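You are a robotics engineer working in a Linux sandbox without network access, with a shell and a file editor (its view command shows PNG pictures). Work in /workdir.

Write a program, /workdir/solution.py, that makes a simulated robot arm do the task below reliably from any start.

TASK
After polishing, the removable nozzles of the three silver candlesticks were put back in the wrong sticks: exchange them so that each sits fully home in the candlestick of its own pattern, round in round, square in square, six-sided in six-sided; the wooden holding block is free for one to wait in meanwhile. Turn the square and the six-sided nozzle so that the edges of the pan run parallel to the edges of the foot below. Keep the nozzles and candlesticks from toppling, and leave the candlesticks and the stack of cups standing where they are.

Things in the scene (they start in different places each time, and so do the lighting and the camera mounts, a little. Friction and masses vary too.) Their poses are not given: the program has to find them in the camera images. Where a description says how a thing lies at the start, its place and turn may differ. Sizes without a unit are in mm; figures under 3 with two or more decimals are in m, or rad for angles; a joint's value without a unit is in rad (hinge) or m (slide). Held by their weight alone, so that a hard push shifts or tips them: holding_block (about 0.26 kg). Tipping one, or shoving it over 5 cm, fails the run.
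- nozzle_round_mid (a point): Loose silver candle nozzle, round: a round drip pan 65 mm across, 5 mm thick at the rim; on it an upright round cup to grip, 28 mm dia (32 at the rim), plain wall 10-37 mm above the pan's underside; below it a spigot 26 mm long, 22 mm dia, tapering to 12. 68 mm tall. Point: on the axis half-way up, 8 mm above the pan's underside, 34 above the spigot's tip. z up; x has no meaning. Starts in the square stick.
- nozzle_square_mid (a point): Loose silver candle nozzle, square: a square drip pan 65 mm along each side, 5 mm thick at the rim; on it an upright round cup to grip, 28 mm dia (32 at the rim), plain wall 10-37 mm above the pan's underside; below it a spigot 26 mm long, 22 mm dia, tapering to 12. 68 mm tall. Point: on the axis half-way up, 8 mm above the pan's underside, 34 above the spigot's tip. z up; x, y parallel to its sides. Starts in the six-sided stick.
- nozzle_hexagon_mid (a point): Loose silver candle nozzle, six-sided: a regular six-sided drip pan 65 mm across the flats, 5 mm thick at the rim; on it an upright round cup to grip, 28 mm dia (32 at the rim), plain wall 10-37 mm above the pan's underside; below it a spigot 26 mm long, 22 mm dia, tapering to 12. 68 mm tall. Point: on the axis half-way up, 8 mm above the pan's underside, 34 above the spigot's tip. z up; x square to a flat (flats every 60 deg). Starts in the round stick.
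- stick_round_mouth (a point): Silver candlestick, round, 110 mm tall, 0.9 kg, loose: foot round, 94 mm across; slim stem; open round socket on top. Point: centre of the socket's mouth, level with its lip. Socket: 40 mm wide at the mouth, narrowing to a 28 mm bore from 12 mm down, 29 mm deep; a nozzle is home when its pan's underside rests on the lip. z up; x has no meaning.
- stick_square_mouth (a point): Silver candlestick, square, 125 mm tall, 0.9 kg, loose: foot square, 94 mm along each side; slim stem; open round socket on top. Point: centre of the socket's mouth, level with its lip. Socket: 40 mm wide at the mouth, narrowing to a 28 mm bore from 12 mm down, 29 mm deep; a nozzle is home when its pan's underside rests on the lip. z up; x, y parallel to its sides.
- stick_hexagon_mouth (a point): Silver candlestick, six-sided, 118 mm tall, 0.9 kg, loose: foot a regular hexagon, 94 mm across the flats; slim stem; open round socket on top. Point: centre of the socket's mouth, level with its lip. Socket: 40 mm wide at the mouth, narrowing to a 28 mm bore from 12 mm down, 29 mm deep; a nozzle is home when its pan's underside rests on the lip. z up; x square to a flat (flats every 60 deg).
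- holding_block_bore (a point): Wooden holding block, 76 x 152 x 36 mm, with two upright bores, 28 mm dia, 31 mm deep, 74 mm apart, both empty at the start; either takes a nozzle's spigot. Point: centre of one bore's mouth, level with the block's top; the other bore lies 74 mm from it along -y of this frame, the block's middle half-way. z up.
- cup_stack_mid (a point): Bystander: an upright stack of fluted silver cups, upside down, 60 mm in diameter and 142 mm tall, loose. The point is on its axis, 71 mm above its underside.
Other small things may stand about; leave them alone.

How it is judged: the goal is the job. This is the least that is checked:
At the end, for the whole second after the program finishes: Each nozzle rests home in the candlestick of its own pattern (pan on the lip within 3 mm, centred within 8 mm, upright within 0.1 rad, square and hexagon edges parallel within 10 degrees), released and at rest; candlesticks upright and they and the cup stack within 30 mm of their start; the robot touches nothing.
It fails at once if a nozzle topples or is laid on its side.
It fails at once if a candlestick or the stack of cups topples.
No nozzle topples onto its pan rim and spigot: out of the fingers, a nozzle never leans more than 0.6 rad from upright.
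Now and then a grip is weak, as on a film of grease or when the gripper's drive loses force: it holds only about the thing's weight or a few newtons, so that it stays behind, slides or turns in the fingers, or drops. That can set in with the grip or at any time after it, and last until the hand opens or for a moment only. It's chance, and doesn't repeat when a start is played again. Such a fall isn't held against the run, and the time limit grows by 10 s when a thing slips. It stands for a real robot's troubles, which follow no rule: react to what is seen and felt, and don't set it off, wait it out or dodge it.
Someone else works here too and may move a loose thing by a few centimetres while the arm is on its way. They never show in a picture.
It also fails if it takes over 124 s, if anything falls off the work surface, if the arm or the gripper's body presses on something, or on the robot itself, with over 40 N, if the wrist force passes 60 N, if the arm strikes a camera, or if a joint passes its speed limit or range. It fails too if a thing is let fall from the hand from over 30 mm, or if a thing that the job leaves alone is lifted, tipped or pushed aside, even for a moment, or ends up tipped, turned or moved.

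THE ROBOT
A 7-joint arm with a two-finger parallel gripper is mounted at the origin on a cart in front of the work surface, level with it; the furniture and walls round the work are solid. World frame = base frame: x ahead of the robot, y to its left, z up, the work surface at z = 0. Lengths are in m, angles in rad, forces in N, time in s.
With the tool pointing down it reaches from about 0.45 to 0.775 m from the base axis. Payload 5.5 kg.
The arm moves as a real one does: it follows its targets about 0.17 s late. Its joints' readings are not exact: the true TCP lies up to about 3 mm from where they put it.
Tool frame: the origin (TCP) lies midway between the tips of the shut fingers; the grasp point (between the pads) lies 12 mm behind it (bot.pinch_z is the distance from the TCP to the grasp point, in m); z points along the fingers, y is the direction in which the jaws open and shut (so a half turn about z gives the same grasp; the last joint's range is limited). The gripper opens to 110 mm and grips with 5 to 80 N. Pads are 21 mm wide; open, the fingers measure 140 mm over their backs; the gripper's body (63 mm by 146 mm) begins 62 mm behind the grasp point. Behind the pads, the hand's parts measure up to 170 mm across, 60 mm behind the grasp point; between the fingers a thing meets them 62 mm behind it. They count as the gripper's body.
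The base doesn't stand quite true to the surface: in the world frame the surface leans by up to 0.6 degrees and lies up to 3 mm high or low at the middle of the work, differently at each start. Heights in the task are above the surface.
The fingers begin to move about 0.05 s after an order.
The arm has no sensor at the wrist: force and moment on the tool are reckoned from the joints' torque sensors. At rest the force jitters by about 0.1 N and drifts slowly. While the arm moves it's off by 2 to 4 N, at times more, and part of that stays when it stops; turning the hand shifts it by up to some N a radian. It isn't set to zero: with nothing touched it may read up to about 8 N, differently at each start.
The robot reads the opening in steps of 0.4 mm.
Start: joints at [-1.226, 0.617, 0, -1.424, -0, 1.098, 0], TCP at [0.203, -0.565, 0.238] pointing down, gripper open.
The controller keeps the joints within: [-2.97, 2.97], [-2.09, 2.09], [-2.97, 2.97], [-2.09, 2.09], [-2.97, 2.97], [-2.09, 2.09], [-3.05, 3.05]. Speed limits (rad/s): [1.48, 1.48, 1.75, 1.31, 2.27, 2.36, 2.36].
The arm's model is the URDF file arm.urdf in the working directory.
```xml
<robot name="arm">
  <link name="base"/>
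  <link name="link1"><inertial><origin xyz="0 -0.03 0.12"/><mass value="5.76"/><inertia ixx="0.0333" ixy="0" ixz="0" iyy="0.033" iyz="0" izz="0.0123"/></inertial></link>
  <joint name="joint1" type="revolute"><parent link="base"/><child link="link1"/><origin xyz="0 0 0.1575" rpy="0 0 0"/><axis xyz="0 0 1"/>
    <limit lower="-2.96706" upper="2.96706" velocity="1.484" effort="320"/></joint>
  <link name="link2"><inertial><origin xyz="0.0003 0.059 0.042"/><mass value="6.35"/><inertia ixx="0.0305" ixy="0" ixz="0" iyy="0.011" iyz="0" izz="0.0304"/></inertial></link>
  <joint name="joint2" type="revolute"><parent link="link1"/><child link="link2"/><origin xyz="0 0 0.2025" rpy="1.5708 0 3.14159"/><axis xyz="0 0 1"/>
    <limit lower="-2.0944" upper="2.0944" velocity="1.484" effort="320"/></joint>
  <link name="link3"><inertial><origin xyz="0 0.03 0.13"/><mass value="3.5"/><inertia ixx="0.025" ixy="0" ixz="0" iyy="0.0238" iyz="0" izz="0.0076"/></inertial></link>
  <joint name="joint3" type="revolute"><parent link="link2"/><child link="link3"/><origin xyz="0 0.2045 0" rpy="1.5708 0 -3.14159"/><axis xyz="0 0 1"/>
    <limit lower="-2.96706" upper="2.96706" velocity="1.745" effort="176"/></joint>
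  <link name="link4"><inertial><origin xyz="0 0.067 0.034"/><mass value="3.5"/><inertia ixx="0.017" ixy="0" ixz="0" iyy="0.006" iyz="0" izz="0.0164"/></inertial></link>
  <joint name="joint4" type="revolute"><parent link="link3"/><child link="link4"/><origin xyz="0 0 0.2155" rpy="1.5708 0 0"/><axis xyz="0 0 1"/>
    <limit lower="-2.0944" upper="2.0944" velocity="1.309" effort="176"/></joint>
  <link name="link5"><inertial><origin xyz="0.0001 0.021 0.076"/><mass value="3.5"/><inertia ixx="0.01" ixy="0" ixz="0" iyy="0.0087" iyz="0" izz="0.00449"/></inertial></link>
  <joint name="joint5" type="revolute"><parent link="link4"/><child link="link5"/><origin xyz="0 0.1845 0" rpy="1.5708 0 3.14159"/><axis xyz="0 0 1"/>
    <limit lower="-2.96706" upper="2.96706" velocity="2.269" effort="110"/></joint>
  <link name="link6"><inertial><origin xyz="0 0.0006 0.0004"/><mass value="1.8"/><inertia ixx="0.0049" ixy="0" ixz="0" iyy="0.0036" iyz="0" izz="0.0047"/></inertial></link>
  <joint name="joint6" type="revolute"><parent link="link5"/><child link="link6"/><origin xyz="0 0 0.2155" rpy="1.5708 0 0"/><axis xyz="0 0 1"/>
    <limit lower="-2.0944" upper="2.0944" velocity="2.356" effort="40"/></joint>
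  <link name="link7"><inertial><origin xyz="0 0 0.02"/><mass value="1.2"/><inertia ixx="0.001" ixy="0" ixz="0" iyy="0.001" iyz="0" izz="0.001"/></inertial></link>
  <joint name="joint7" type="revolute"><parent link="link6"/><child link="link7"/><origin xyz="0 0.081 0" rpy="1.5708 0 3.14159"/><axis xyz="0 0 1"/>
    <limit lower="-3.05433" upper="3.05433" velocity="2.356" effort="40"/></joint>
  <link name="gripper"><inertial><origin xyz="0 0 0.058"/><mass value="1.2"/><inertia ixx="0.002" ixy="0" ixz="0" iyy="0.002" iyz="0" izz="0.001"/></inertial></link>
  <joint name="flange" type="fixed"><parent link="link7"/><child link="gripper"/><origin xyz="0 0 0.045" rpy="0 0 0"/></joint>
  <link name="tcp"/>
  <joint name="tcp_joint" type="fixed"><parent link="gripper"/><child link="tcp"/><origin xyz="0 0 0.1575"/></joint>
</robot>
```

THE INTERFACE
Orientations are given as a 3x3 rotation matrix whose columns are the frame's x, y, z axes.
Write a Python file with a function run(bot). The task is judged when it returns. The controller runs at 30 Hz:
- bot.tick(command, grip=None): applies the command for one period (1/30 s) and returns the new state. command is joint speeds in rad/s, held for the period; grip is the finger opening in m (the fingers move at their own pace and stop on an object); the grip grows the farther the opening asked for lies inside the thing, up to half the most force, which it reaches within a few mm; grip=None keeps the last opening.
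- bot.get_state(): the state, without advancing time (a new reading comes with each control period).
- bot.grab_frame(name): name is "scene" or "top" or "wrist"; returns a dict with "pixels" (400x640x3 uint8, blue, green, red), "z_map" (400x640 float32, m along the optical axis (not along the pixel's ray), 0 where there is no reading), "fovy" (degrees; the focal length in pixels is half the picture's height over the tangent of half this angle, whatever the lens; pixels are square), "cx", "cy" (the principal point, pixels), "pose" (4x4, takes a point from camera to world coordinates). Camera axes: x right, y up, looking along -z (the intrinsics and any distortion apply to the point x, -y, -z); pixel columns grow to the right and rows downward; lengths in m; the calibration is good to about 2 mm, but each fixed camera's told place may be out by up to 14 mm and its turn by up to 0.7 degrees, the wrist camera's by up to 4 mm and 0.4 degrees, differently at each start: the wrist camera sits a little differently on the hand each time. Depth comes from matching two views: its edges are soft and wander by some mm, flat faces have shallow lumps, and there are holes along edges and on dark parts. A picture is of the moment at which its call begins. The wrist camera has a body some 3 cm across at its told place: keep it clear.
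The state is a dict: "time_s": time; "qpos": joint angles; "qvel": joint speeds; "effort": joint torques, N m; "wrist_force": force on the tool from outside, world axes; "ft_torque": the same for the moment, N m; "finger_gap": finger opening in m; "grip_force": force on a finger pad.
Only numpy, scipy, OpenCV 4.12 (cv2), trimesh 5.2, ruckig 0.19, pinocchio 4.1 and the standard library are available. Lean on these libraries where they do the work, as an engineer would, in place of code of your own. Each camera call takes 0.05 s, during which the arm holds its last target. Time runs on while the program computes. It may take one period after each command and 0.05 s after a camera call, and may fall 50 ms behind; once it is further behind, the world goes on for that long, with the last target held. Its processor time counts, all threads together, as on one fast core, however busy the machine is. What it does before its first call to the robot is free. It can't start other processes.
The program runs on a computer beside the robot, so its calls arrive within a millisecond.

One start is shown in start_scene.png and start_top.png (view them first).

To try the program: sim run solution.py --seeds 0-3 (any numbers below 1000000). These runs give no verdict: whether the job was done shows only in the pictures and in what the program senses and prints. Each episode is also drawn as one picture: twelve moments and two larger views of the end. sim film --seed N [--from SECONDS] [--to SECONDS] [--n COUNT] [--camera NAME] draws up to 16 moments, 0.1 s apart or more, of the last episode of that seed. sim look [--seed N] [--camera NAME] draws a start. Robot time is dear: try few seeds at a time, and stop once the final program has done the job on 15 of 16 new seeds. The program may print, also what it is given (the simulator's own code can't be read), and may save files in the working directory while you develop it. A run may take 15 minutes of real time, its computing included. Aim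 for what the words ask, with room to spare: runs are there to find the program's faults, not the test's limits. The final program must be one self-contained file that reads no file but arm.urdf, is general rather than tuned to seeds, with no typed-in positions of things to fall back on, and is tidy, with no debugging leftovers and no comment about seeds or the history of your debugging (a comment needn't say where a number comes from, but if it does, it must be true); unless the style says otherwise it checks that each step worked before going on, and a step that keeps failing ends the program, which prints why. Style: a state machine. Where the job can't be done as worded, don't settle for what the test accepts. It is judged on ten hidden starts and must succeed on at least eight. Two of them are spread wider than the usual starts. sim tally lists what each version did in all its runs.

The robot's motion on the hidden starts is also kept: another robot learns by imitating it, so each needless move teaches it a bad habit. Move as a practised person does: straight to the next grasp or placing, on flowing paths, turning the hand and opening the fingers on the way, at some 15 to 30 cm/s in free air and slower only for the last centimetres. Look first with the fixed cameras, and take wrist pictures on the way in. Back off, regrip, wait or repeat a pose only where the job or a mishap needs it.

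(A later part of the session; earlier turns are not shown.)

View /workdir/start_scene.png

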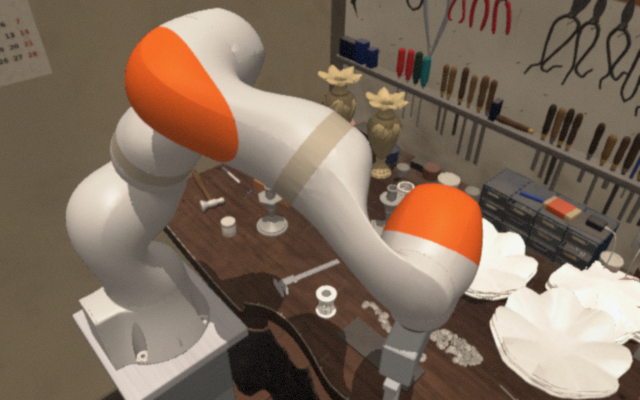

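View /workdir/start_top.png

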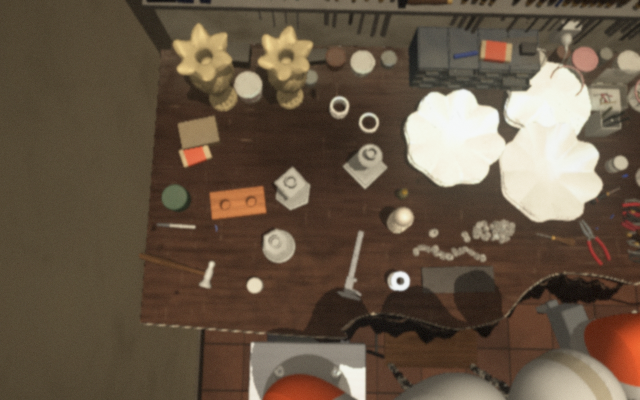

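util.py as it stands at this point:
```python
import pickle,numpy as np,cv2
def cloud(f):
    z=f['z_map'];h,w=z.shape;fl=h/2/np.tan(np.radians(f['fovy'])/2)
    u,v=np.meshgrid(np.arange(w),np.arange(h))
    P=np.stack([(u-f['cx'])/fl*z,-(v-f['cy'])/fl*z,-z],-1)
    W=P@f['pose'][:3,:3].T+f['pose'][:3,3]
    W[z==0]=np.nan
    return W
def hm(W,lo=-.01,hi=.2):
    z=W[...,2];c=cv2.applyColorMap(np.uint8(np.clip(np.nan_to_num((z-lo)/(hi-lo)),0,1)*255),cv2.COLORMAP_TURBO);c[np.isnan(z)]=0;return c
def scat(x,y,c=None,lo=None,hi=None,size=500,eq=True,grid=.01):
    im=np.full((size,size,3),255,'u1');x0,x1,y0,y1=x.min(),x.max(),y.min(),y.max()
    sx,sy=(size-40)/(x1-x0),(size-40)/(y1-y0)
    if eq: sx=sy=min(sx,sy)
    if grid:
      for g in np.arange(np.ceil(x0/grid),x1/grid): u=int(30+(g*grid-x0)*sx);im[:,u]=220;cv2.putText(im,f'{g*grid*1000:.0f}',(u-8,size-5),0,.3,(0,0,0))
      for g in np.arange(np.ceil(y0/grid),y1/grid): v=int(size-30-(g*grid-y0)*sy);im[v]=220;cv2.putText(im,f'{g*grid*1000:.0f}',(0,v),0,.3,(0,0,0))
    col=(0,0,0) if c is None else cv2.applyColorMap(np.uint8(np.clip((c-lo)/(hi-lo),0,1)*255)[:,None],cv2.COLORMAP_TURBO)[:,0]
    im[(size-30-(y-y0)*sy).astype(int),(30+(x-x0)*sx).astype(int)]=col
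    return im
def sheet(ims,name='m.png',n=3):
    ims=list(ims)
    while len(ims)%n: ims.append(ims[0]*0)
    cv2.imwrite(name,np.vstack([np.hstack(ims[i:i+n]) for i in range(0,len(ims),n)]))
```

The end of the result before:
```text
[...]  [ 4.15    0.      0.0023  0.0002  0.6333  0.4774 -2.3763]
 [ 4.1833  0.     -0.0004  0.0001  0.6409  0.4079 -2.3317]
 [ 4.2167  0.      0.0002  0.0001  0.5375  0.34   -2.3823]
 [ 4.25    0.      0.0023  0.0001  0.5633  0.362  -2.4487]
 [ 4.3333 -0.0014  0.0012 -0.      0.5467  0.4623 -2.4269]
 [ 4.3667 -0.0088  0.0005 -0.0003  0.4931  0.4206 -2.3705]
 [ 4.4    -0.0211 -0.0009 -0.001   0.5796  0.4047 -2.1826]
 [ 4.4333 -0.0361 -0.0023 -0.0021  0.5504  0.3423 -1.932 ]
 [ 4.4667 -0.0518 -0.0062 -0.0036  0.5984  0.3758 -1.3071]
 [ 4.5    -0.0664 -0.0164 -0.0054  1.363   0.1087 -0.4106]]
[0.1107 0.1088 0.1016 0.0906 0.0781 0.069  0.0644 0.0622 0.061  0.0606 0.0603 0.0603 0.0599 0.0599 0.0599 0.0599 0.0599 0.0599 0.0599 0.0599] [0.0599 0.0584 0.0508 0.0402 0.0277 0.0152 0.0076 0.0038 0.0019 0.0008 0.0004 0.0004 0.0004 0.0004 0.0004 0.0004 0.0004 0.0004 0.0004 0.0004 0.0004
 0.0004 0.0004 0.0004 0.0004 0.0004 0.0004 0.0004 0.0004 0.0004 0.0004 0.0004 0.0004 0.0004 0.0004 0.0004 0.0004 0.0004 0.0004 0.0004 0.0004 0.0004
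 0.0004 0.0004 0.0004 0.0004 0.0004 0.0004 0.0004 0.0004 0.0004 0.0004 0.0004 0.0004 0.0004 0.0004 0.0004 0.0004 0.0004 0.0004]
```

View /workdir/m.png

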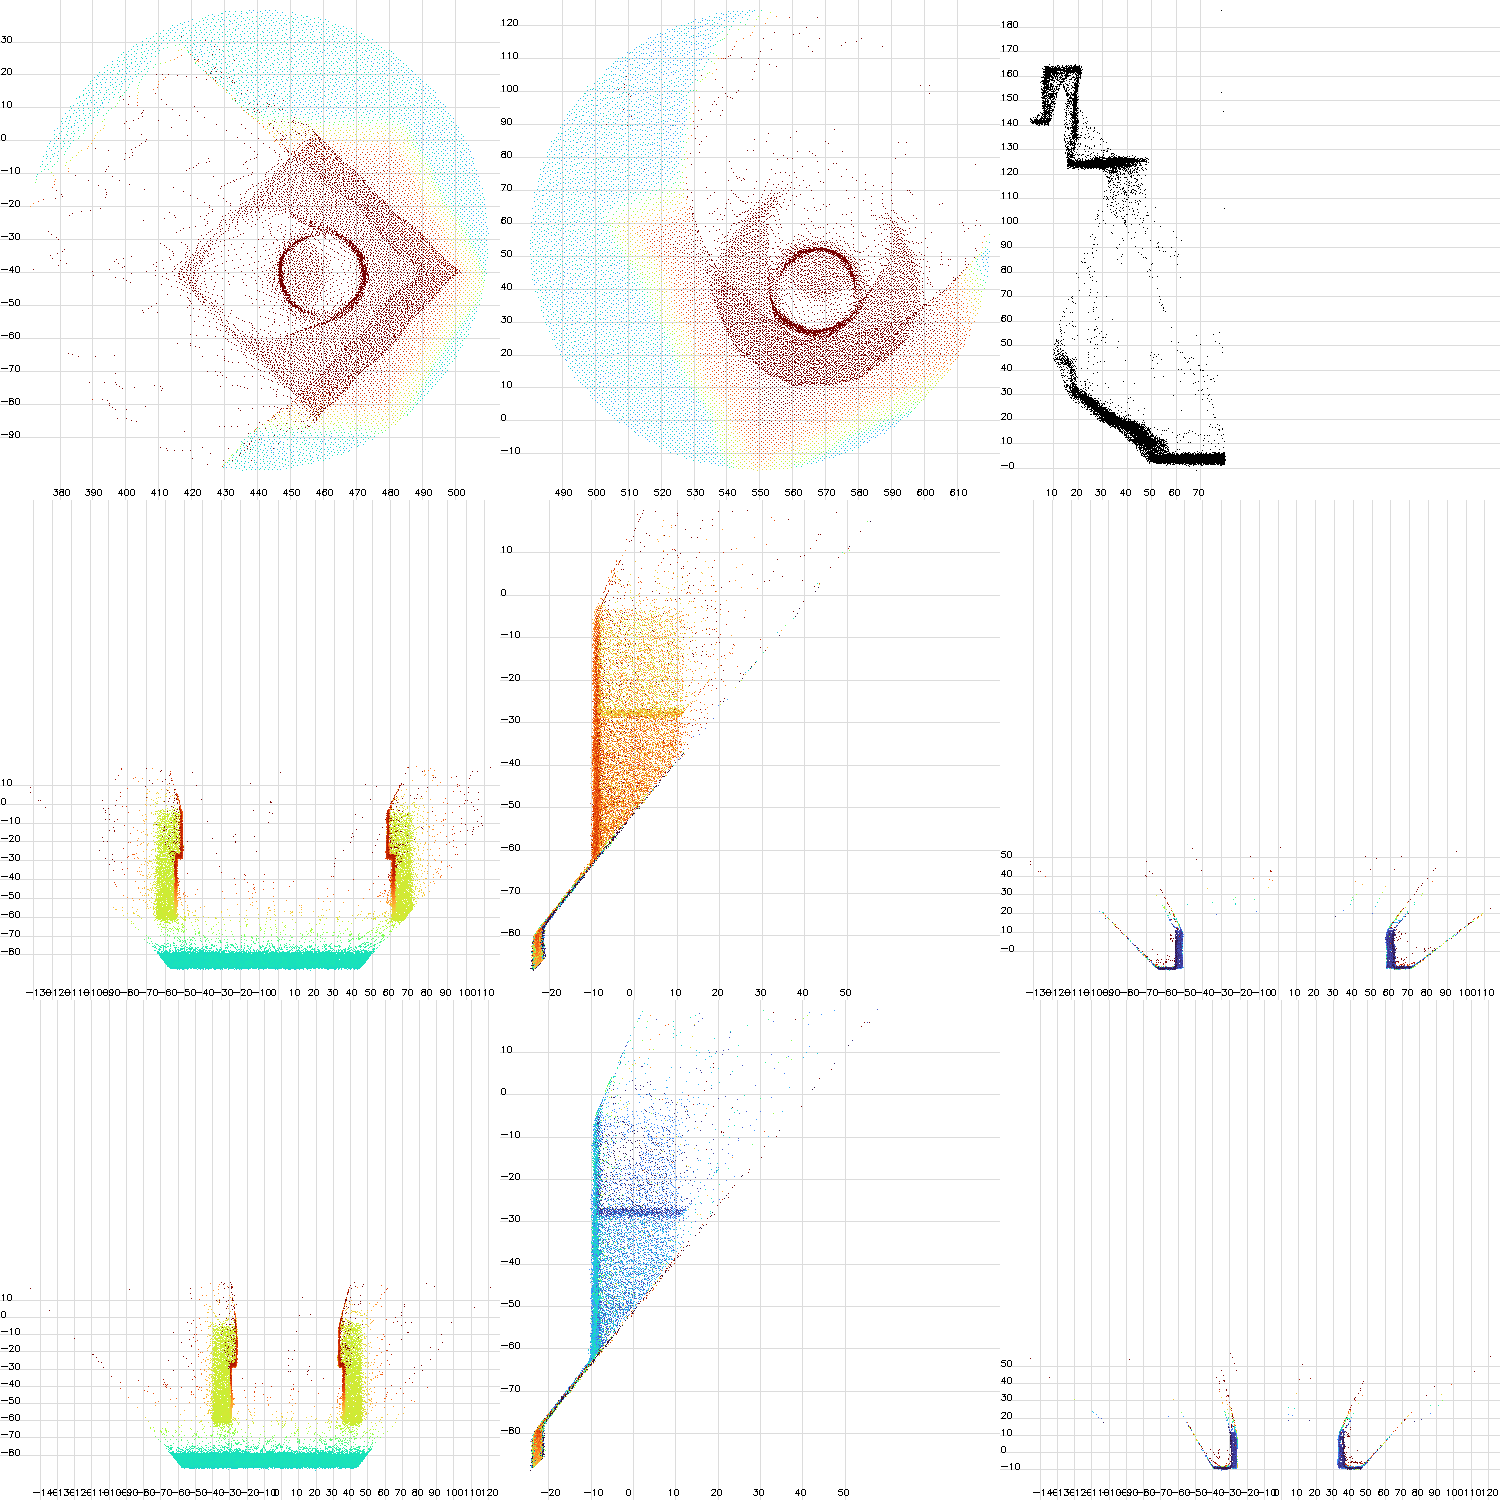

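```bash
cd /workdir; cat > p1.py <<'E'
"""Exchange three candlestick nozzles so that each sits home in its own stick.

The top camera gives a rough layout.  Wrist pictures taken on the way in refine it and
show how the nozzle sits in the fingers.  A state machine (class Job) does the moves.
"""
import itertools
from collections import Counter
from dataclasses import dataclass, field

import cv2
import numpy as np
import pinocchio as pin
from ruckig import InputParameter, Ruckig, Synchronization, Trajectory
from scipy.spatial.transform import Rotation

cv2.setNumThreads(1)

# Things (m).  A nozzle's frame lies on its axis, level with the pan's underside.
SIDES = {"round": 0, "square": 4, "hexagon": 6}
STICK_HEIGHT = {"round": 0.110, "square": 0.125, "hexagon": 0.118}
STARTS_IN = {"round": "square", "square": "hexagon", "hexagon": "round"}
PAN_WIDTH, PAN_TOP = 0.065, 0.004
CUP_DIAMETER, CUP_TOP, SPIGOT = 0.028, 0.042, 0.026
FOOT_WIDTH, FOOT_EDGE = 0.094, 0.005
BLOCK_SIZE, BLOCK_HEIGHT, BORE_OFFSET = (0.076, 0.152), 0.036, 0.037
FINGER_HALF_WIDTH = 0.0105
REACH = (0.45, 0.775)


# ---------------------------------------------------------------- geometry

def pose(position=(0.0, 0.0, 0.0), rotation=np.eye(3)):
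    matrix = np.eye(4)
    matrix[:3, :3], matrix[:3, 3] = rotation, position
    return matrix


def planar(x=0.0, y=0.0, turn=0.0, z=0.0):
    return pose((x, y, z), pin.exp3(np.array([0.0, 0.0, turn])))


def transform(matrix, points):
    return points @ matrix[:3, :3].T + matrix[:3, 3]


def heading(matrix):
    return np.arctan2(matrix[1, 0], matrix[0, 0])


def lean(matrix):
    return np.arccos(np.clip(matrix[2, 2], -1.0, 1.0))


def wrap(angle, period=2 * np.pi):
    return (angle + period / 2) % period - period / 2


def apart(a, b):
    """Horizontal distance between two poses."""
    return np.linalg.norm(a[:2, 3] - b[:2, 3])


def tipped_to(normal):
    """Shortest rotation that takes the z axis to the given direction."""
    axis = np.array([-normal[1], normal[0], 0.0])
    sine = np.linalg.norm(axis)
    return pin.exp3(axis / max(sine, 1e-12) * np.arctan2(sine, normal[2]))


def fit_plane(points, tolerances):
    """Pose of the plane through most of the points, dropping outliers in rounds; or None."""
    design = np.c_[points[:, :2], np.ones(len(points))]
    plane = np.array([0.0, 0.0, np.median(points[:, 2]) if len(points) else 0.0])
    for tolerance in tolerances:
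        near = np.abs(design @ plane - points[:, 2]) < tolerance
        if near.sum() < 60:
            return None
        plane = np.linalg.lstsq(design[near], points[near, 2], rcond=None)[0]
    return pose((0.0, 0.0, plane[2]), tipped_to((-plane[0], -plane[1], 1.0)))


def lay_on(plane, matrix, height):
    """The pose moved to the given height above a plane, and squared to it."""
    local = np.linalg.inv(plane) @ matrix
    return plane @ planar(local[0, 3], local[1, 3], heading(local), height)


class Outline:
    """A circle (no sides) or a polygon given by the distances of its sides from the centre."""

    def __init__(self, sides, apothems):
        self.sides = sides
        self.apothems = np.resize(apothems, max(sides, 1))
        angles = np.arange(sides) * 2 * np.pi / max(sides, 1)
        self.normals = np.c_[np.cos(angles), np.sin(angles)]
        self.period = 2 * np.pi / sides * np.size(apothems) if sides else 2 * np.pi
        if sides == 4:
            self.radius = np.hypot(*self.apothems[:2])
        else:
            self.radius = self.apothems[0] / (np.cos(np.pi / sides) if sides else 1.0)
        count = int(self.period * self.radius / 0.006) if sides else 1
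        self.turns = np.arange(count) * self.period / count
        self.templates = [self._template(turn) for turn in self.turns]

    def distance(self, points):
        """Signed distance of points from the outline, and the outward normal there."""
        if not self.sides:
            radii = np.maximum(np.linalg.norm(points, axis=-1), 1e-9)
            return radii - self.apothems[0], points / radii[..., None]
        beyond = points @ self.normals.T - self.apothems
        return beyond.max(-1), self.normals[beyond.argmax(-1)]

    def _template(self, turn):
        """+1 inside, -1 in a band around the outline."""
        points = grid(self.radius + 0.009, COARSE)[..., :2] @ planar(turn=turn)[:2, :2]
        distance = self.distance(points)[0]
        return np.float32(np.clip(-distance / COARSE, -1, 1) * (distance < 0.009))


COARSE, FINE = 0.003, 0.001


def grid(half_width, step):
    """Square of points about the origin in the plane z = 0; rows run along y."""
    count = int(np.ceil(half_width / step))
    ticks = np.arange(-count, count + 1) * step
    x, y = np.meshgrid(ticks, ticks)
    return np.dstack([x, y, np.zeros_like(x)])


PANS = {kind: Outline(sides, PAN_WIDTH / 2) for kind, sides in SIDES.items()}
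FEET = {kind: Outline(sides, FOOT_WIDTH / 2) for kind, sides in SIDES.items()}
BLOCK = Outline(4, np.array(BLOCK_SIZE) / 2)


# ---------------------------------------------------------------- perception

class Picture:
    """A depth picture with the work surface found in it."""

    def __init__(self, frame, shift=(0.0, 0.0, 0.0)):
        self.colour = frame["pixels"]
        self.depth = cv2.medianBlur(frame["z_map"], 3)
        self.camera = pose(shift) @ frame["pose"] @ np.diag([1.0, -1.0, -1.0, 1.0])
        self.focal = self.depth.shape[0] / 2 / np.tan(np.radians(frame["fovy"]) / 2)
        self.centre = np.array([frame["cx"], frame["cy"]])
        points = self.cloud(8).reshape(-1, 3)
        self.table = fit_plane(points[np.abs(points[:, 2]) < 0.04], (0.012, 0.006, 0.004, 0.0025))

    def cloud(self, stride):
        """World points on a pixel grid; NaN where there is no reading."""
        depth = self.depth[::stride, ::stride]
        depth = np.where(depth > 0, depth, np.nan)
        rows, columns = np.indices(depth.shape) * stride
        rays = np.dstack([(columns - self.centre[0]) / self.focal,
                          (rows - self.centre[1]) / self.focal, np.ones(depth.shape)])
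        return transform(self.camera, rays * depth[..., None])

    def surface(self, frame, points):
        """What the rays through the points strike, all in the given frame; NaN if unknown."""
        to_camera = np.linalg.inv(self.camera) @ frame
        seen = transform(to_camera, points)
        ahead = np.maximum(seen[..., 2:], 1e-3)
        pixels = np.float32(seen[..., :2] / ahead * self.focal + self.centre)
        depth = cv2.remap(self.depth, pixels, None, cv2.INTER_NEAREST)[..., None]
        eye = np.linalg.inv(to_camera)[:3, 3]
        return eye + (points - eye) * np.where(depth > 0, depth, np.nan) / ahead

    def section(self, frame, points, band):
        """Masks of the points where the frame's xy plane is solid, and where it is seen through."""
        height = self.surface(frame, points)[..., 2]
        return (height > band[0]) & (height < band[1]), height <= band[0]


@dataclass
class Fix:
    """A fitted outline; information is that on (x, y, turn), in edge points."""
    pose: np.ndarray
    information: np.ndarray
    firmness: float     # edge points that pin the position in its weakest direction


def search_outline(picture, outline, frame, band, radius, taken=()):
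    """Best match within a radius of the frame's origin, away from poses taken by other things."""
    reach = (len(outline.templates[0]) // 2) * COARSE
    points = grid(radius + reach, COARSE)
    solid, clear = picture.section(frame, points, band)
    evidence = np.float32(solid) - np.float32(clear)
    scores = np.array([cv2.matchTemplate(evidence, t, cv2.TM_CCORR) for t in outline.templates])
    rim = len(outline.templates[0]) // 2
    centres = points[rim:-rim, rim:-rim]
    world = transform(frame, centres)
    for other in taken:
        scores[:, np.linalg.norm(world[..., :2] - other[:2, 3], axis=-1) < 0.06] = -np.inf
    turn, row, column = np.unravel_index(scores.argmax(), scores.shape)
    best = planar(*centres[row, column, :2], wrap(outline.turns[turn], outline.period))
    return frame @ best, scores.max() / np.abs(outline.templates[turn]).sum()


def fit_outline(picture, outline, frame, band):
    """Fit the outline to the visible edges near the frame; None if the picture contradicts it."""
    points = grid(outline.radius + 0.008, FINE)
    solid, clear = picture.section(frame, points, band)
    kernel = np.ones((3, 3), np.uint8)
    solid = cv2.morphologyEx(np.uint8(solid), cv2.MORPH_OPEN, kernel)
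    border = solid > cv2.erode(solid, kernel)
    edges = points[border & (cv2.dilate(np.uint8(clear), kernel, iterations=2) > 0)][:, :2]
    step = np.eye(4)
    for tolerance in (0.007, 0.005, 0.003, 0.002, 0.002):
        local = (edges - step[:2, 3]) @ step[:2, :2]
        distance, normals = outline.distance(local)
        distance = distance + FINE
        weights = np.clip(1 - (distance / tolerance) ** 2, 0, None) ** 2
        jacobian = np.c_[normals, normals[:, 1] * local[:, 0] - normals[:, 0] * local[:, 1]]
        information = jacobian.T @ (jacobian * weights[:, None])
        step = step @ planar(*np.linalg.solve(information + np.diag([0.5, 0.5, 2e-4]),
                                              jacobian.T @ (weights * distance)))
    distance = outline.distance((points[..., :2] - step[:2, 3]) @ step[:2, :2])[0]
    inside = (distance < -0.003) & (distance > -0.014)
    support, conflict = solid[inside].sum(), clear[inside].sum()
    if weights.sum() < 35 or conflict > 0.06 * support:
        return None
    fitted = frame @ step
    to_world = planar(turn=heading(fitted))[:3, :3]
    covariance = np.linalg.inv(information + np.diag([1e-3, 1e-3, 1e-5]))
    firmness = 1 / np.linalg.eigvalsh(covariance[:2, :2]).max()
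    return Fix(fitted, to_world @ information @ to_world.T, firmness)


def mount_offset(picture, tcp):
    """Error of the wrist camera's told place, in the tool frame, from the open fingers."""
    points = transform(np.linalg.inv(tcp), picture.cloud(1)[200:].reshape(-1, 3))
    points = points[(np.abs(points[:, 0]) < 0.02) & (np.abs(points[:, 2] + 0.02) < 0.035)]
    x, y, z = points.T
    front = np.median(x[(z < -0.01) & (x < np.percentile(x, 20) + 0.003)])
    inner = (x > front + 0.004) & (x < front + 0.017) & (z < -0.032)
    middle = (np.median(y[inner & (y > 0)]) + np.median(y[inner & (y < 0)])) / 2
    face = np.abs(x - front) < 0.0015
    tip = np.percentile(z[face & (z > -0.02)], 98)
    return np.array([front + FINGER_HALF_WIDTH, middle, tip])
E
cat > a2.py <<'E'
from util import *
from p1 import *
import time
fr,log=pickle.load(open('data/probe2.pkl','rb'))
np.set_printoptions(precision=1,suppress=True,linewidth=150)
for i in (1,5,6,10): print(mount_offset(Picture(fr[i]),fr[i]['T'])*1000)
for i in (0,1):
    d=pickle.load(open(f'data/cap{i}.pkl','rb'));print(mount_offset(Picture(d['wrist']),fr[1]['T'])*1000)
off=mount_offset(Picture(fr[1]),fr[1]['T'])
th=[('hexfoot',FEET['hexagon'],(.45,-.03),FOOT_EDGE,(-.002,.02)),('sqpan',PANS['square'],(.45,-.03),.122,(-.004,.004)),('sqfoot',FEET['square'],(.55,.05),FOOT_EDGE,(-.002,.02)),('rpan',PANS['round'],(.55,.05),.129,(-.004,.004)),('rfoot',FEET['round'],(.47,.19),FOOT_EDGE,(-.002,.02)),('hexpan',PANS['hexagon'],(.47,.19),.114,(-.004,.004)),('block',BLOCK,(.65,-.14),.036,(-.004,.004))]
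I=[]
for name,o,c,h,band in th:
  print(name);prof=[]
  for i,f in enumerate(fr):
    if f['tag'] in('top','scene','start'):continue
    t0=time.process_time();p=Picture(f,-f['T'][:3,:3]@off);t1=time.process_time()
    g,sc=search_outline(p,o,lay_on(p.table,planar(*c),h),band,.06);t2=time.process_time()
    x=fit_outline(p,o,g,band);t3=time.process_time()
    if x:
        print(i,f['tag'],x.pose[:3,3]*1000,'%.1f'%np.degrees(wrap(heading(x.pose),o.period)),'firm %.0f sc %.2f info %.3f'%(x.firmness,sc,x.information[2,2]),p.table[:3,2]*1000,np.array([t1-t0,t2-t1,t3-t2])*1000)
        if x.firmness>25:
            S=p.surface(x.pose,grid(o.radius+.01,.001)).reshape(-1,3);S=S[(S[:,2]>-.01)&(S[:,2]<.045)];d=o.distance(S[:,:2])[0];k=d<.01;prof.append(np.c_[d[k],S[k,2]+h*('foot' in name)])
  P=np.vstack(prof[:3]);I.append(scat(P[:,0],P[:,1],grid=.005))
sheet(I)
E
OMP_NUM_THREADS=1 python a2.py
```

View /workdir/m.png

```text
[ 1.8  3.5 -2.4]
[ 1.7  3.5 -2.8]
[ 1.7  3.5 -3. ]
[ 1.7  3.5 -3. ]
[ 3.4  0.5 -0.6]
[ 1.8  3.5 -2.7]
hexfoot
2 moving [451.3 -44.    6.1] 26.6 firm 111 sc 0.77 info 0.057 [   9.6    0.6 1000. ] [1.2 6.4 4.9]
3 moving [453.3 -44.3   6.2] 27.6 firm 99 sc 0.70 info 0.049 [   8.9    0.9 1000. ] [1.8 5.2 3.6]
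4 moving [454.2 -44.5   6.2] 27.8 firm 91 sc 0.42 info 0.049 [   8.2    1.  1000. ] [1.5 5.4 3.5]
5 hover [454.8 -44.3   6.3] 26.9 firm 41 sc 0.30 info 0.035 [   8.1    1.2 1000. ] [1.4 5.  3.4]
6 low [454.9 -44.1   6.1] 27.0 firm 70 sc 0.35 info 0.040 [   8.2    0.8 1000. ] [1.1 5.1 3.3]
7 moving [455.2 -44.6   6.3] 26.9 firm 68 sc 0.34 info 0.037 [   8.1    1.1 1000. ] [1.2 5.3 3.2]
8 moving [455.2 -44.4   6.4] 28.0 firm 83 sc 0.48 info 0.042 [   7.9    1.3 1000. ] [1.2 5.  3.2]
9 moving [456.3 -44.7   6.4] 27.7 firm 84 sc 0.59 info 0.050 [   7.7    1.4 1000. ] [1.2 5.3 3.2]
10 hover [456.8 -44.6   6.6] 28.2 firm 87 sc 0.63 info 0.051 [   7.3    1.6 1000. ] [1.2 5.1 3.4]
11 low [456.7 -44.5   6.3] 27.8 firm 93 sc 0.68 info 0.054 [   7.4    1.3 1000. ] [1.4 5.  3.7]
12 around [456.5 -44.4   6.1] 27.2 firm 116 sc 0.74 info 0.066 [   7.6    1.2 1000. ] [1.4 5.2 4. ]
13 grip [456.5 -44.4   6.1] 27.6 firm 118 sc 0.74 info 0.068 [   7.6    1.2 1000. ] [1.2 4.8 3.2]
14 lift [456.2 -44.6   6.4] 27.3 firm 86 sc 0.66 info 0.056 [   7.4    1.5 1000. ] [1.3 5.  3.2]
15 aside [456.1 -45.2   6.6] 25.8 firm 100 sc 0.71 info 0.063 [   7.8    1.6 1000. ] [1.4 5.2 3.2]
16 over [456.5 -44.3   6.3] 27.5 firm 97 sc 0.68 info 0.060 [   7.5    1.2 1000. ] [1.3 5.4 3.9]
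17 moving [456.9 -44.1   6.4] 26.0 firm 85 sc 0.57 info 0.049 [   7.     1.3 1000. ] [1.3 4.9 3.3]
18 moving [457.3 -44.2   6.4] 27.9 firm 82 sc 0.60 info 0.042 [   6.7    0.9 1000. ] [1.3 5.3 3.3]
19 moving [457.8 -42.9   6.4] 27.6 firm 61 sc 0.49 info 0.036 [   6.2    0.7 1000. ] [1.2 5.5 3.7]
20 hover [457.  -43.3   6.3] 26.8 firm 58 sc 0.41 info 0.031 [   6.2    0.3 1000. ] [1.2 5.2 3.6]
21 low [457.4 -43.2   6.1] 28.2 firm 42 sc 0.32 info 0.026 [   6.3    0.3 1000. ] [1.3 5.2 3. ]
22 around [458.6 -42.2   5.8] 27.2 firm 18 sc 0.19 info 0.023 [   6.6   -0.  1000. ] [1.1 5.6 3.2]
23 grip [458.5 -42.    5.8] 27.6 firm 17 sc 0.19 info 0.023 [   6.6   -0.  1000. ] [1.2 5.3 3. ]
24 lift [457.5 -43.4   6.2] 28.5 firm 48 sc 0.35 info 0.028 [   6.2    0.5 1000. ] [1.2 5.5 3.2]
25 aside [457.6 -43.6   6.4] 29.0 firm 93 sc 0.61 info 0.055 [   6.4    1.1 1000. ] [1.4 5.2 3.3]
26 over [457.  -43.1   6. ] 28.5 firm 41 sc 0.32 info 0.027 [   6.4    0.2 1000. ] [1.2 5.2 3.3]
27 moving [456.4 -44.6   6.4] 27.7 firm 91 sc 0.58 info 0.053 [   7.4    1.3 1000. ] [1.3 5.3 3.3]
28 moving [455.2 -46.    6.6] 26.8 firm 40 sc 0.35 info 0.033 [   8.4    2.3 1000. ] [1.2 5.1 3.1]
29 block [455.6 -47.8   6.8] 29.3 firm 22 sc 0.36 info 0.021 [   8.7    2.5 1000. ] [1.2 5.3 3. ]
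sqpan
2 moving [452.2 -44.7 123.1] 43.6 firm 2 sc 0.16 info 0.017 [   9.6    0.6 1000. ] [1.1 2.2 3.6]
3 moving [454.4 -43.5 123.2] 43.4 firm 38 sc 0.59 info 0.031 [   8.9    0.9 1000. ] [1.5 2.  3.1]
4 moving [454.8 -43.8 123.2] -43.9 firm 80 sc 0.75 info 0.054 [   8.2    1.  1000. ] [1.8 1.7 2.7]
5 hover [455.6 -43.9 123.3] -44.8 firm 75 sc 0.77 info 0.051 [   8.1    1.2 1000. ] [1.3 1.5 2.7]
6 low [455.7 -43.8 123.1] -44.5 firm 103 sc 0.75 info 0.073 [   8.2    0.8 1000. ] [1.5 1.6 2.5]
7 moving [456.1 -44.1 123.3] -44.4 firm 99 sc 0.77 info 0.068 [   8.1    1.1 1000. ] [1.4 1.8 2.5]
8 moving [456.4 -44.5 123.4] -43.5 firm 85 sc 0.76 info 0.051 [   7.9    1.3 1000. ] [1.2 1.5 2.4]
9 moving [456.5 -44.9 123.4] -43.6 firm 77 sc 0.75 info 0.057 [   7.7    1.4 1000. ] [1.2 1.4 2.4]
10 hover [457.1 -44.6 123.6] 44.8 firm 61 sc 0.74 info 0.049 [   7.3    1.6 1000. ] [1.2 1.5 2.6]
11 low [457.1 -44.4 123.3] -44.7 firm 74 sc 0.72 info 0.055 [   7.4    1.3 1000. ] [1.1 1.4 2.1]
12 around [457.5 -44.2 123.1] -44.7 firm 62 sc 0.60 info 0.045 [   7.6    1.2 1000. ] [1.1 1.3 2.1]
13 grip [457.8 -44.3 123.1] -44.3 firm 59 sc 0.59 info 0.041 [   7.6    1.2 1000. ] [1.  1.2 2. ]
14 lift [457.1 -44.2 123.4] -44.2 firm 70 sc 0.72 info 0.048 [   7.4    1.5 1000. ] [1.  1.1 1.9]
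15 aside [456.4 -45.  123.6] -43.8 firm 62 sc 0.72 info 0.045 [   7.8    1.6 1000. ] [1.1 1.3 2.1]
16 over [457.1 -44.4 123.3] -44.8 firm 74 sc 0.72 info 0.055 [   7.5    1.2 1000. ] [1.1 1.3 2.2]
17 moving [457.3 -44.3 123.4] -44.5 firm 86 sc 0.75 info 0.061 [   7.     1.3 1000. ] [1.1 1.2 1.9]
18 moving [458.1 -44.2 123.4] -45.0 firm 74 sc 0.69 info 0.059 [   6.7    0.9 1000. ] [1.  1.2 2.1]
19 moving [458.4 -43.7 123.4] -44.9 firm 31 sc 0.40 info 0.041 [   6.2    0.7 1000. ] [1.1 1.3 2.2]
25 aside [458.9 -44.3 123.4] -44.7 firm 59 sc 0.58 info 0.044 [   6.4    1.1 1000. ] [1.1 1.2 2.2]
27 moving [456.8 -44.3 123.4] -44.6 firm 72 sc 0.75 info 0.053 [   7.4    1.3 1000. ] [1.1 1.3 2.2]
sqfoot
3 moving [563.3  37.4   5.1] 26.1 firm 64 sc 0.68 info 0.140 [   8.9    0.9 1000. ] [1.  8.8 3.5]
4 moving [564.2  37.    5.3] 26.5 firm 114 sc 0.72 info 0.180 [   8.2    1.  1000. ] [1.  9.1 3.6]
5 hover [564.6  36.9   5.3] 26.6 firm 118 sc 0.67 info 0.183 [   8.1    1.2 1000. ] [1.1 8.8 3.6]
6 low [564.7  37.7   5.1] 26.3 firm 121 sc 0.74 info 0.192 [   8.2    0.8 1000. ] [1.2 8.9 3.7]
7 moving [565.1  36.8   5.3] 26.1 firm 99 sc 0.62 info 0.174 [   8.1    1.1 1000. ] [1.2 9.9 4.3]
8 moving [565.3  36.9   5.4] 27.0 firm 106 sc 0.55 info 0.181 [   7.9    1.3 1000. ] [ 1.3 10.   4.1]
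9 moving [565.3  36.5   5.5] 26.2 firm 99 sc 0.46 info 0.166 [   7.7    1.4 1000. ] [ 1.2 10.1  4.2]
10 hover [566.5  36.7   5.6] 26.1 firm 95 sc 0.42 info 0.149 [   7.3    1.6 1000. ] [1.2 9.9 3.8]
11 low [566.   36.6   5.4] 26.0 firm 71 sc 0.44 info 0.128 [   7.4    1.3 1000. ] [ 1.1 10.1  3.9]
12 around [565.8  36.7   5.2] 26.4 firm 75 sc 0.46 info 0.128 [   7.6    1.2 1000. ] [1.2 9.9 3.7]
13 grip [561.4  25.3   5.2] 28.8 firm 48 sc 0.37 info 0.128 [   7.6    1.2 1000. ] [1.2 9.2 3.6]
14 lift [561.2  24.9   5.5] 28.6 firm 53 sc 0.38 info 0.132 [   7.4    1.5 1000. ] [1.2 8.7 3.6]
15 aside [561.   24.1   5.6] 28.9 firm 95 sc 0.56 info 0.170 [   7.8    1.6 1000. ] [1.2 9.1 3.6]
16 over [561.2  25.2   5.4] 28.9 firm 50 sc 0.37 info 0.129 [   7.5    1.2 1000. ] [1.1 9.4 3.7]
17 moving [561.4  25.5   5.6] 28.7 firm 96 sc 0.33 info 0.204 [   7.     1.3 1000. ] [1.3 9.6 3.7]
18 moving [561.8  25.9   5.6] 28.9 firm 79 sc 0.42 info 0.126 [   6.7    0.9 1000. ] [1.1 9.4 3.6]
19 moving [562.3  26.4   5.7] 28.6 firm 45 sc 0.40 info 0.116 [   6.2    0.7 1000. ] [1.2 9.9 3.6]
20 hover [562.3  26.6   5.7] 28.5 firm 8 sc 0.15 info 0.048 [   6.2    0.3 1000. ] [1.2 9.7 3.7]
21 low [562.7  27.6   5.4] 29.9 firm 1 sc 0.09 info 0.050 [   6.3    0.3 1000. ] [1.2 9.7 3.6]
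24 lift [562.6  28.3   5.5] 31.1 firm 3 sc 0.11 info 0.054 [   6.2    0.5 1000. ] [ 1.2 10.2  3.7]
25 aside [561.9  26.    5.7] 28.9 firm 64 sc 0.44 info 0.121 [   6.4    1.1 1000. ] [ 1.1 10.6  4. ]
26 over [561.7  25.6   5.3] 27.6 firm 1 sc 0.09 info 0.047 [   6.4    0.2 1000. ] [1.2 9.6 3.4]
27 moving [561.4  24.9   5.5] 28.9 firm 103 sc 0.32 info 0.205 [   7.4    1.3 1000. ] [1.1 9.8 3.7]
28 moving [560.5  23.4   5.6] 28.3 firm 95 sc 0.72 info 0.166 [   8.4    2.3 1000. ] [ 1.1 10.   3.9]
29 block [560.2  23.4   5.7] 29.6 firm 97 sc 0.68 info 0.161 [   8.7    2.5 1000. ] [1.2 9.9 4. ]
rpan
4 moving [565.   37.9 129.3] -0.0 firm 60 sc 0.65 info 0.000 [   8.2    1.  1000. ] [0.9 0.5 1. ]
5 hover [565.6  37.5 129.3] -0.0 firm 51 sc 0.68 info 0.000 [   8.1    1.2 1000. ] [1.  0.5 1. ]
6 low [565.5  37.1 129.1] -0.0 firm 48 sc 0.48 info 0.000 [   8.2    0.8 1000. ] [1.  0.5 1. ]
7 moving [565.8  37.8 129.3] -0.0 firm 56 sc 0.69 info 0.000 [   8.1    1.1 1000. ] [1.  0.5 1. ]
8 moving [566.6  38.2 129.4] -0.0 firm 55 sc 0.70 info 0.000 [   7.9    1.3 1000. ] [1.  0.4 1. ]
9 moving [566.8  37.6 129.5] -0.0 firm 51 sc 0.70 info 0.000 [   7.7    1.4 1000. ] [1.  0.4 1. ]
10 hover [566.5  36.8 129.6] -0.0 firm 63 sc 0.71 info 0.000 [   7.3    1.6 1000. ] [1.  0.4 1. ]
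11 low [566.1  37.5 129.4] -0.0 firm 57 sc 0.69 info 0.000 [   7.4    1.3 1000. ] [0.9 0.4 1. ]
12 around [566.6  37.2 129.2] -0.0 firm 62 sc 0.62 info 0.000 [   7.6    1.2 1000. ] [0.9 0.5 1. ]
13 grip [563.1  23.1 129.2] -0.0 firm 61 sc 0.63 info 0.000 [   7.6    1.2 1000. ] [0.9 0.4 1. ]
14 lift [563.1  22.8 129.5] -0.0 firm 74 sc 0.72 info 0.000 [   7.4    1.5 1000. ] [0.9 0.4 1. ]
15 aside [562.7  22.9 129.6] -0.0 firm 49 sc 0.57 info 0.000 [   7.8    1.6 1000. ] [1.  0.4 1. ]
16 over [563.2  23.2 129.4] -0.0 firm 58 sc 0.69 info 0.000 [   7.5    1.2 1000. ] [0.9 0.4 0.9]
17 moving [563.6  22.8 129.6] -0.0 firm 57 sc 0.73 info 0.000 [   7.     1.3 1000. ] [0.9 0.4 1. ]
18 moving [564.7  22.6 129.6] -0.0 firm 45 sc 0.46 info 0.000 [   6.7    0.9 1000. ] [0.9 0.4 1. ]
25 aside [565.1  22.5 129.7] -0.0 firm 34 sc 0.36 info 0.000 [   6.4    1.1 1000. ] [1.  0.5 1. ]
27 moving [563.5  23.1 129.5] -0.0 firm 68 sc 0.73 info 0.000 [   7.4    1.3 1000. ] [0.9 0.4 1. ]
28 moving [561.8  21.7 129.6] -0.0 firm 44 sc 0.45 info 0.000 [   8.4    2.3 1000. ] [1.  0.5 1. ]
rfoot
3 moving [481.3 175.8   5.7] -0.0 firm 79 sc 0.75 info 0.000 [   8.9    0.9 1000. ] [0.9 0.6 1.5]
4 moving [482.7 176.    5.8] -0.0 firm 75 sc 0.64 info 0.000 [   8.2    1.  1000. ] [1.  0.5 1.5]
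5 hover [483.  176.7   5.8] -0.0 firm 74 sc 0.53 info 0.000 [   8.1    1.2 1000. ] [1.  0.6 1.5]
6 low [483.1 176.8   5.7] -0.0 firm 83 sc 0.66 info 0.000 [   8.2    0.8 1000. ] [1.  0.6 1.5]
7 moving [482.9 176.2   5.8] -0.0 firm 70 sc 0.44 info 0.000 [   8.1    1.1 1000. ] [1.  0.6 1.5]
8 moving [483.9 176.5   5.8] -0.0 firm 79 sc 0.53 info 0.000 [   7.9    1.3 1000. ] [1.1 0.5 1.5]
9 moving [483.9 175.8   5.9] -0.0 firm 67 sc 0.59 info 0.000 [   7.7    1.4 1000. ] [1.  0.6 1.5]
10 hover [484.3 176.    6. ] -0.0 firm 86 sc 0.76 info 0.000 [   7.3    1.6 1000. ] [1.  0.5 1.4]
11 low [484.8 175.7   5.8] -0.0 firm 90 sc 0.64 info 0.000 [   7.4    1.3 1000. ] [1.  0.5 1.5]
12 around [484.3 175.7   5.7] -0.0 firm 5 sc 0.35 info 0.000 [   7.6    1.2 1000. ] [1.  0.5 1.4]
13 grip [484.2 174.7   5.6] -0.0 firm 21 sc 0.25 info 0.000 [   7.6    1.2 1000. ] [1.  0.5 1.4]
14 lift [484.6 175.6   5.8] -0.0 firm 43 sc 0.30 info 0.000 [   7.4    1.5 1000. ] [1.  0.5 1.4]
15 aside [485.  173.4   6. ] -0.0 firm 7 sc 0.12 info 0.000 [   7.8    1.6 1000. ] [1.  0.5 1.4]
16 over [484.9 175.8   5.8] -0.0 firm 44 sc 0.31 info 0.000 [   7.5    1.2 1000. ] [1.  0.6 1.5]
17 moving [484.  176.7   6. ] -0.0 firm 86 sc 0.66 info 0.000 [   7.     1.3 1000. ] [1.  0.5 1.5]
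18 moving [484.7 176.8   6. ] -0.0 firm 77 sc 0.57 info 0.000 [   6.7    0.9 1000. ] [1.1 0.6 1.5]
19 moving [485.2 177.1   6.1] -0.0 firm 77 sc 0.43 info 0.000 [   6.2    0.7 1000. ] [1.  0.5 1.5]
20 hover [485.6 177.4   6.1] -0.0 firm 58 sc 0.32 info 0.000 [   6.2    0.3 1000. ] [1.  0.6 1.4]
21 low [485.1 177.5   5.8] -0.0 firm 65 sc 0.35 info 0.000 [   6.3    0.3 1000. ] [1.  0.5 1.4]
22 around [485.3 177.4   5.6] 0.0 firm 66 sc 0.40 info 0.000 [   6.6   -0.  1000. ] [0.9 0.5 1.4]
23 grip [483.5 172.2   5.6] 0.0 firm 66 sc 0.30 info 0.000 [   6.6   -0.  1000. ] [0.9 0.5 1.4]
24 lift [483.6 172.2   5.9] -0.0 firm 73 sc 0.30 info 0.000 [   6.2    0.5 1000. ] [1.  0.5 1.5]
25 aside [483.3 171.3   6. ] -0.0 firm 76 sc 0.51 info 0.000 [   6.4    1.1 1000. ] [1.  0.5 1.5]
26 over [483.5 172.4   5.8] -0.0 firm 67 sc 0.30 info 0.000 [   6.4    0.2 1000. ] [1.  0.5 1.5]
27 moving [482.4 170.3   5.9] -0.0 firm 96 sc 0.72 info 0.000 [   7.4    1.3 1000. ] [1.  0.5 1.5]
hexpan
4 moving [483.1 176.  114.8] -28.5 firm 49 sc 0.57 info 0.012 [   8.2    1.  1000. ] [0.9 0.8 1.7]
5 hover [483.1 176.1 114.8] -29.9 firm 57 sc 0.52 info 0.013 [   8.1    1.2 1000. ] [1.  0.8 1.7]
7 moving [483.4 176.3 114.8] -27.9 firm 24 sc 0.34 info 0.009 [   8.1    1.1 1000. ] [1.  0.8 1.6]
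9 moving [486.  176.4 114.9] -27.6 firm 16 sc 0.31 info 0.007 [   7.7    1.4 1000. ] [1.  0.9 1.8]
10 hover [484.6 176.  115. ] -28.9 firm 43 sc 0.55 info 0.010 [   7.3    1.6 1000. ] [1.  0.8 1.7]
17 moving [485.4 177.1 114.9] -27.8 firm 56 sc 0.61 info 0.012 [   7.     1.3 1000. ] [1.1 1.  2.1]
18 moving [485.2 177.3 115. ] -29.1 firm 64 sc 0.71 info 0.016 [   6.7    0.9 1000. ] [1.1 0.9 1.8]
19 moving [485.4 177.3 115.1] -29.2 firm 67 sc 0.74 info 0.017 [   6.2    0.7 1000. ] [1.  0.8 1.7]
20 hover [486.  177.6 115.1] -28.2 firm 83 sc 0.76 info 0.020 [   6.2    0.3 1000. ] [1.  0.8 1.8]
21 low [486.  177.2 114.8] -28.1 firm 87 sc 0.73 info 0.021 [   6.3    0.3 1000. ] [1.  1.  1.9]
22 around [486.  177.5 114.6] -28.2 firm 76 sc 0.67 info 0.021 [   6.6   -0.  1000. ] [1.1 0.8 1.7]
23 grip [483.1 168.5 114.6] 1.7 firm 73 sc 0.63 info 0.020 [   6.6   -0.  1000. ] [1.1 0.9 1.6]
24 lift [485.9 169.8 114.9] -4.8 firm 97 sc 0.73 info 0.021 [   6.2    0.5 1000. ] [1.  0.8 1.8]
25 aside [484.9 169.7 115. ] -6.9 firm 51 sc 0.59 info 0.011 [   6.4    1.1 1000. ] [1.1 0.8 1.8]
26 over [485.7 169.9 114.8] -5.7 firm 86 sc 0.71 info 0.020 [   6.4    0.2 1000. ] [1.  0.8 1.8]
27 moving [484.  171.8 114.9] -27.6 firm 50 sc 0.56 info 0.011 [   7.4    1.3 1000. ] [1.1 0.8 1.8]
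block
15 aside [ 661.7 -182.5   36.2] -16.7 firm 2 sc 0.10 info 0.085 [   7.8    1.6 1000. ] [ 1.3 25.8  4.9]
28 moving [ 665.1 -183.1   36.2] -11.9 firm 76 sc 0.74 info 0.276 [   8.4    2.3 1000. ] [ 1.1 24.2  5.5]
29 block [ 664.8 -181.9   36.3] -11.6 firm 64 sc 0.79 info 0.350 [   8.7    2.5 1000. ] [ 1.3 23.3  5.2]
```

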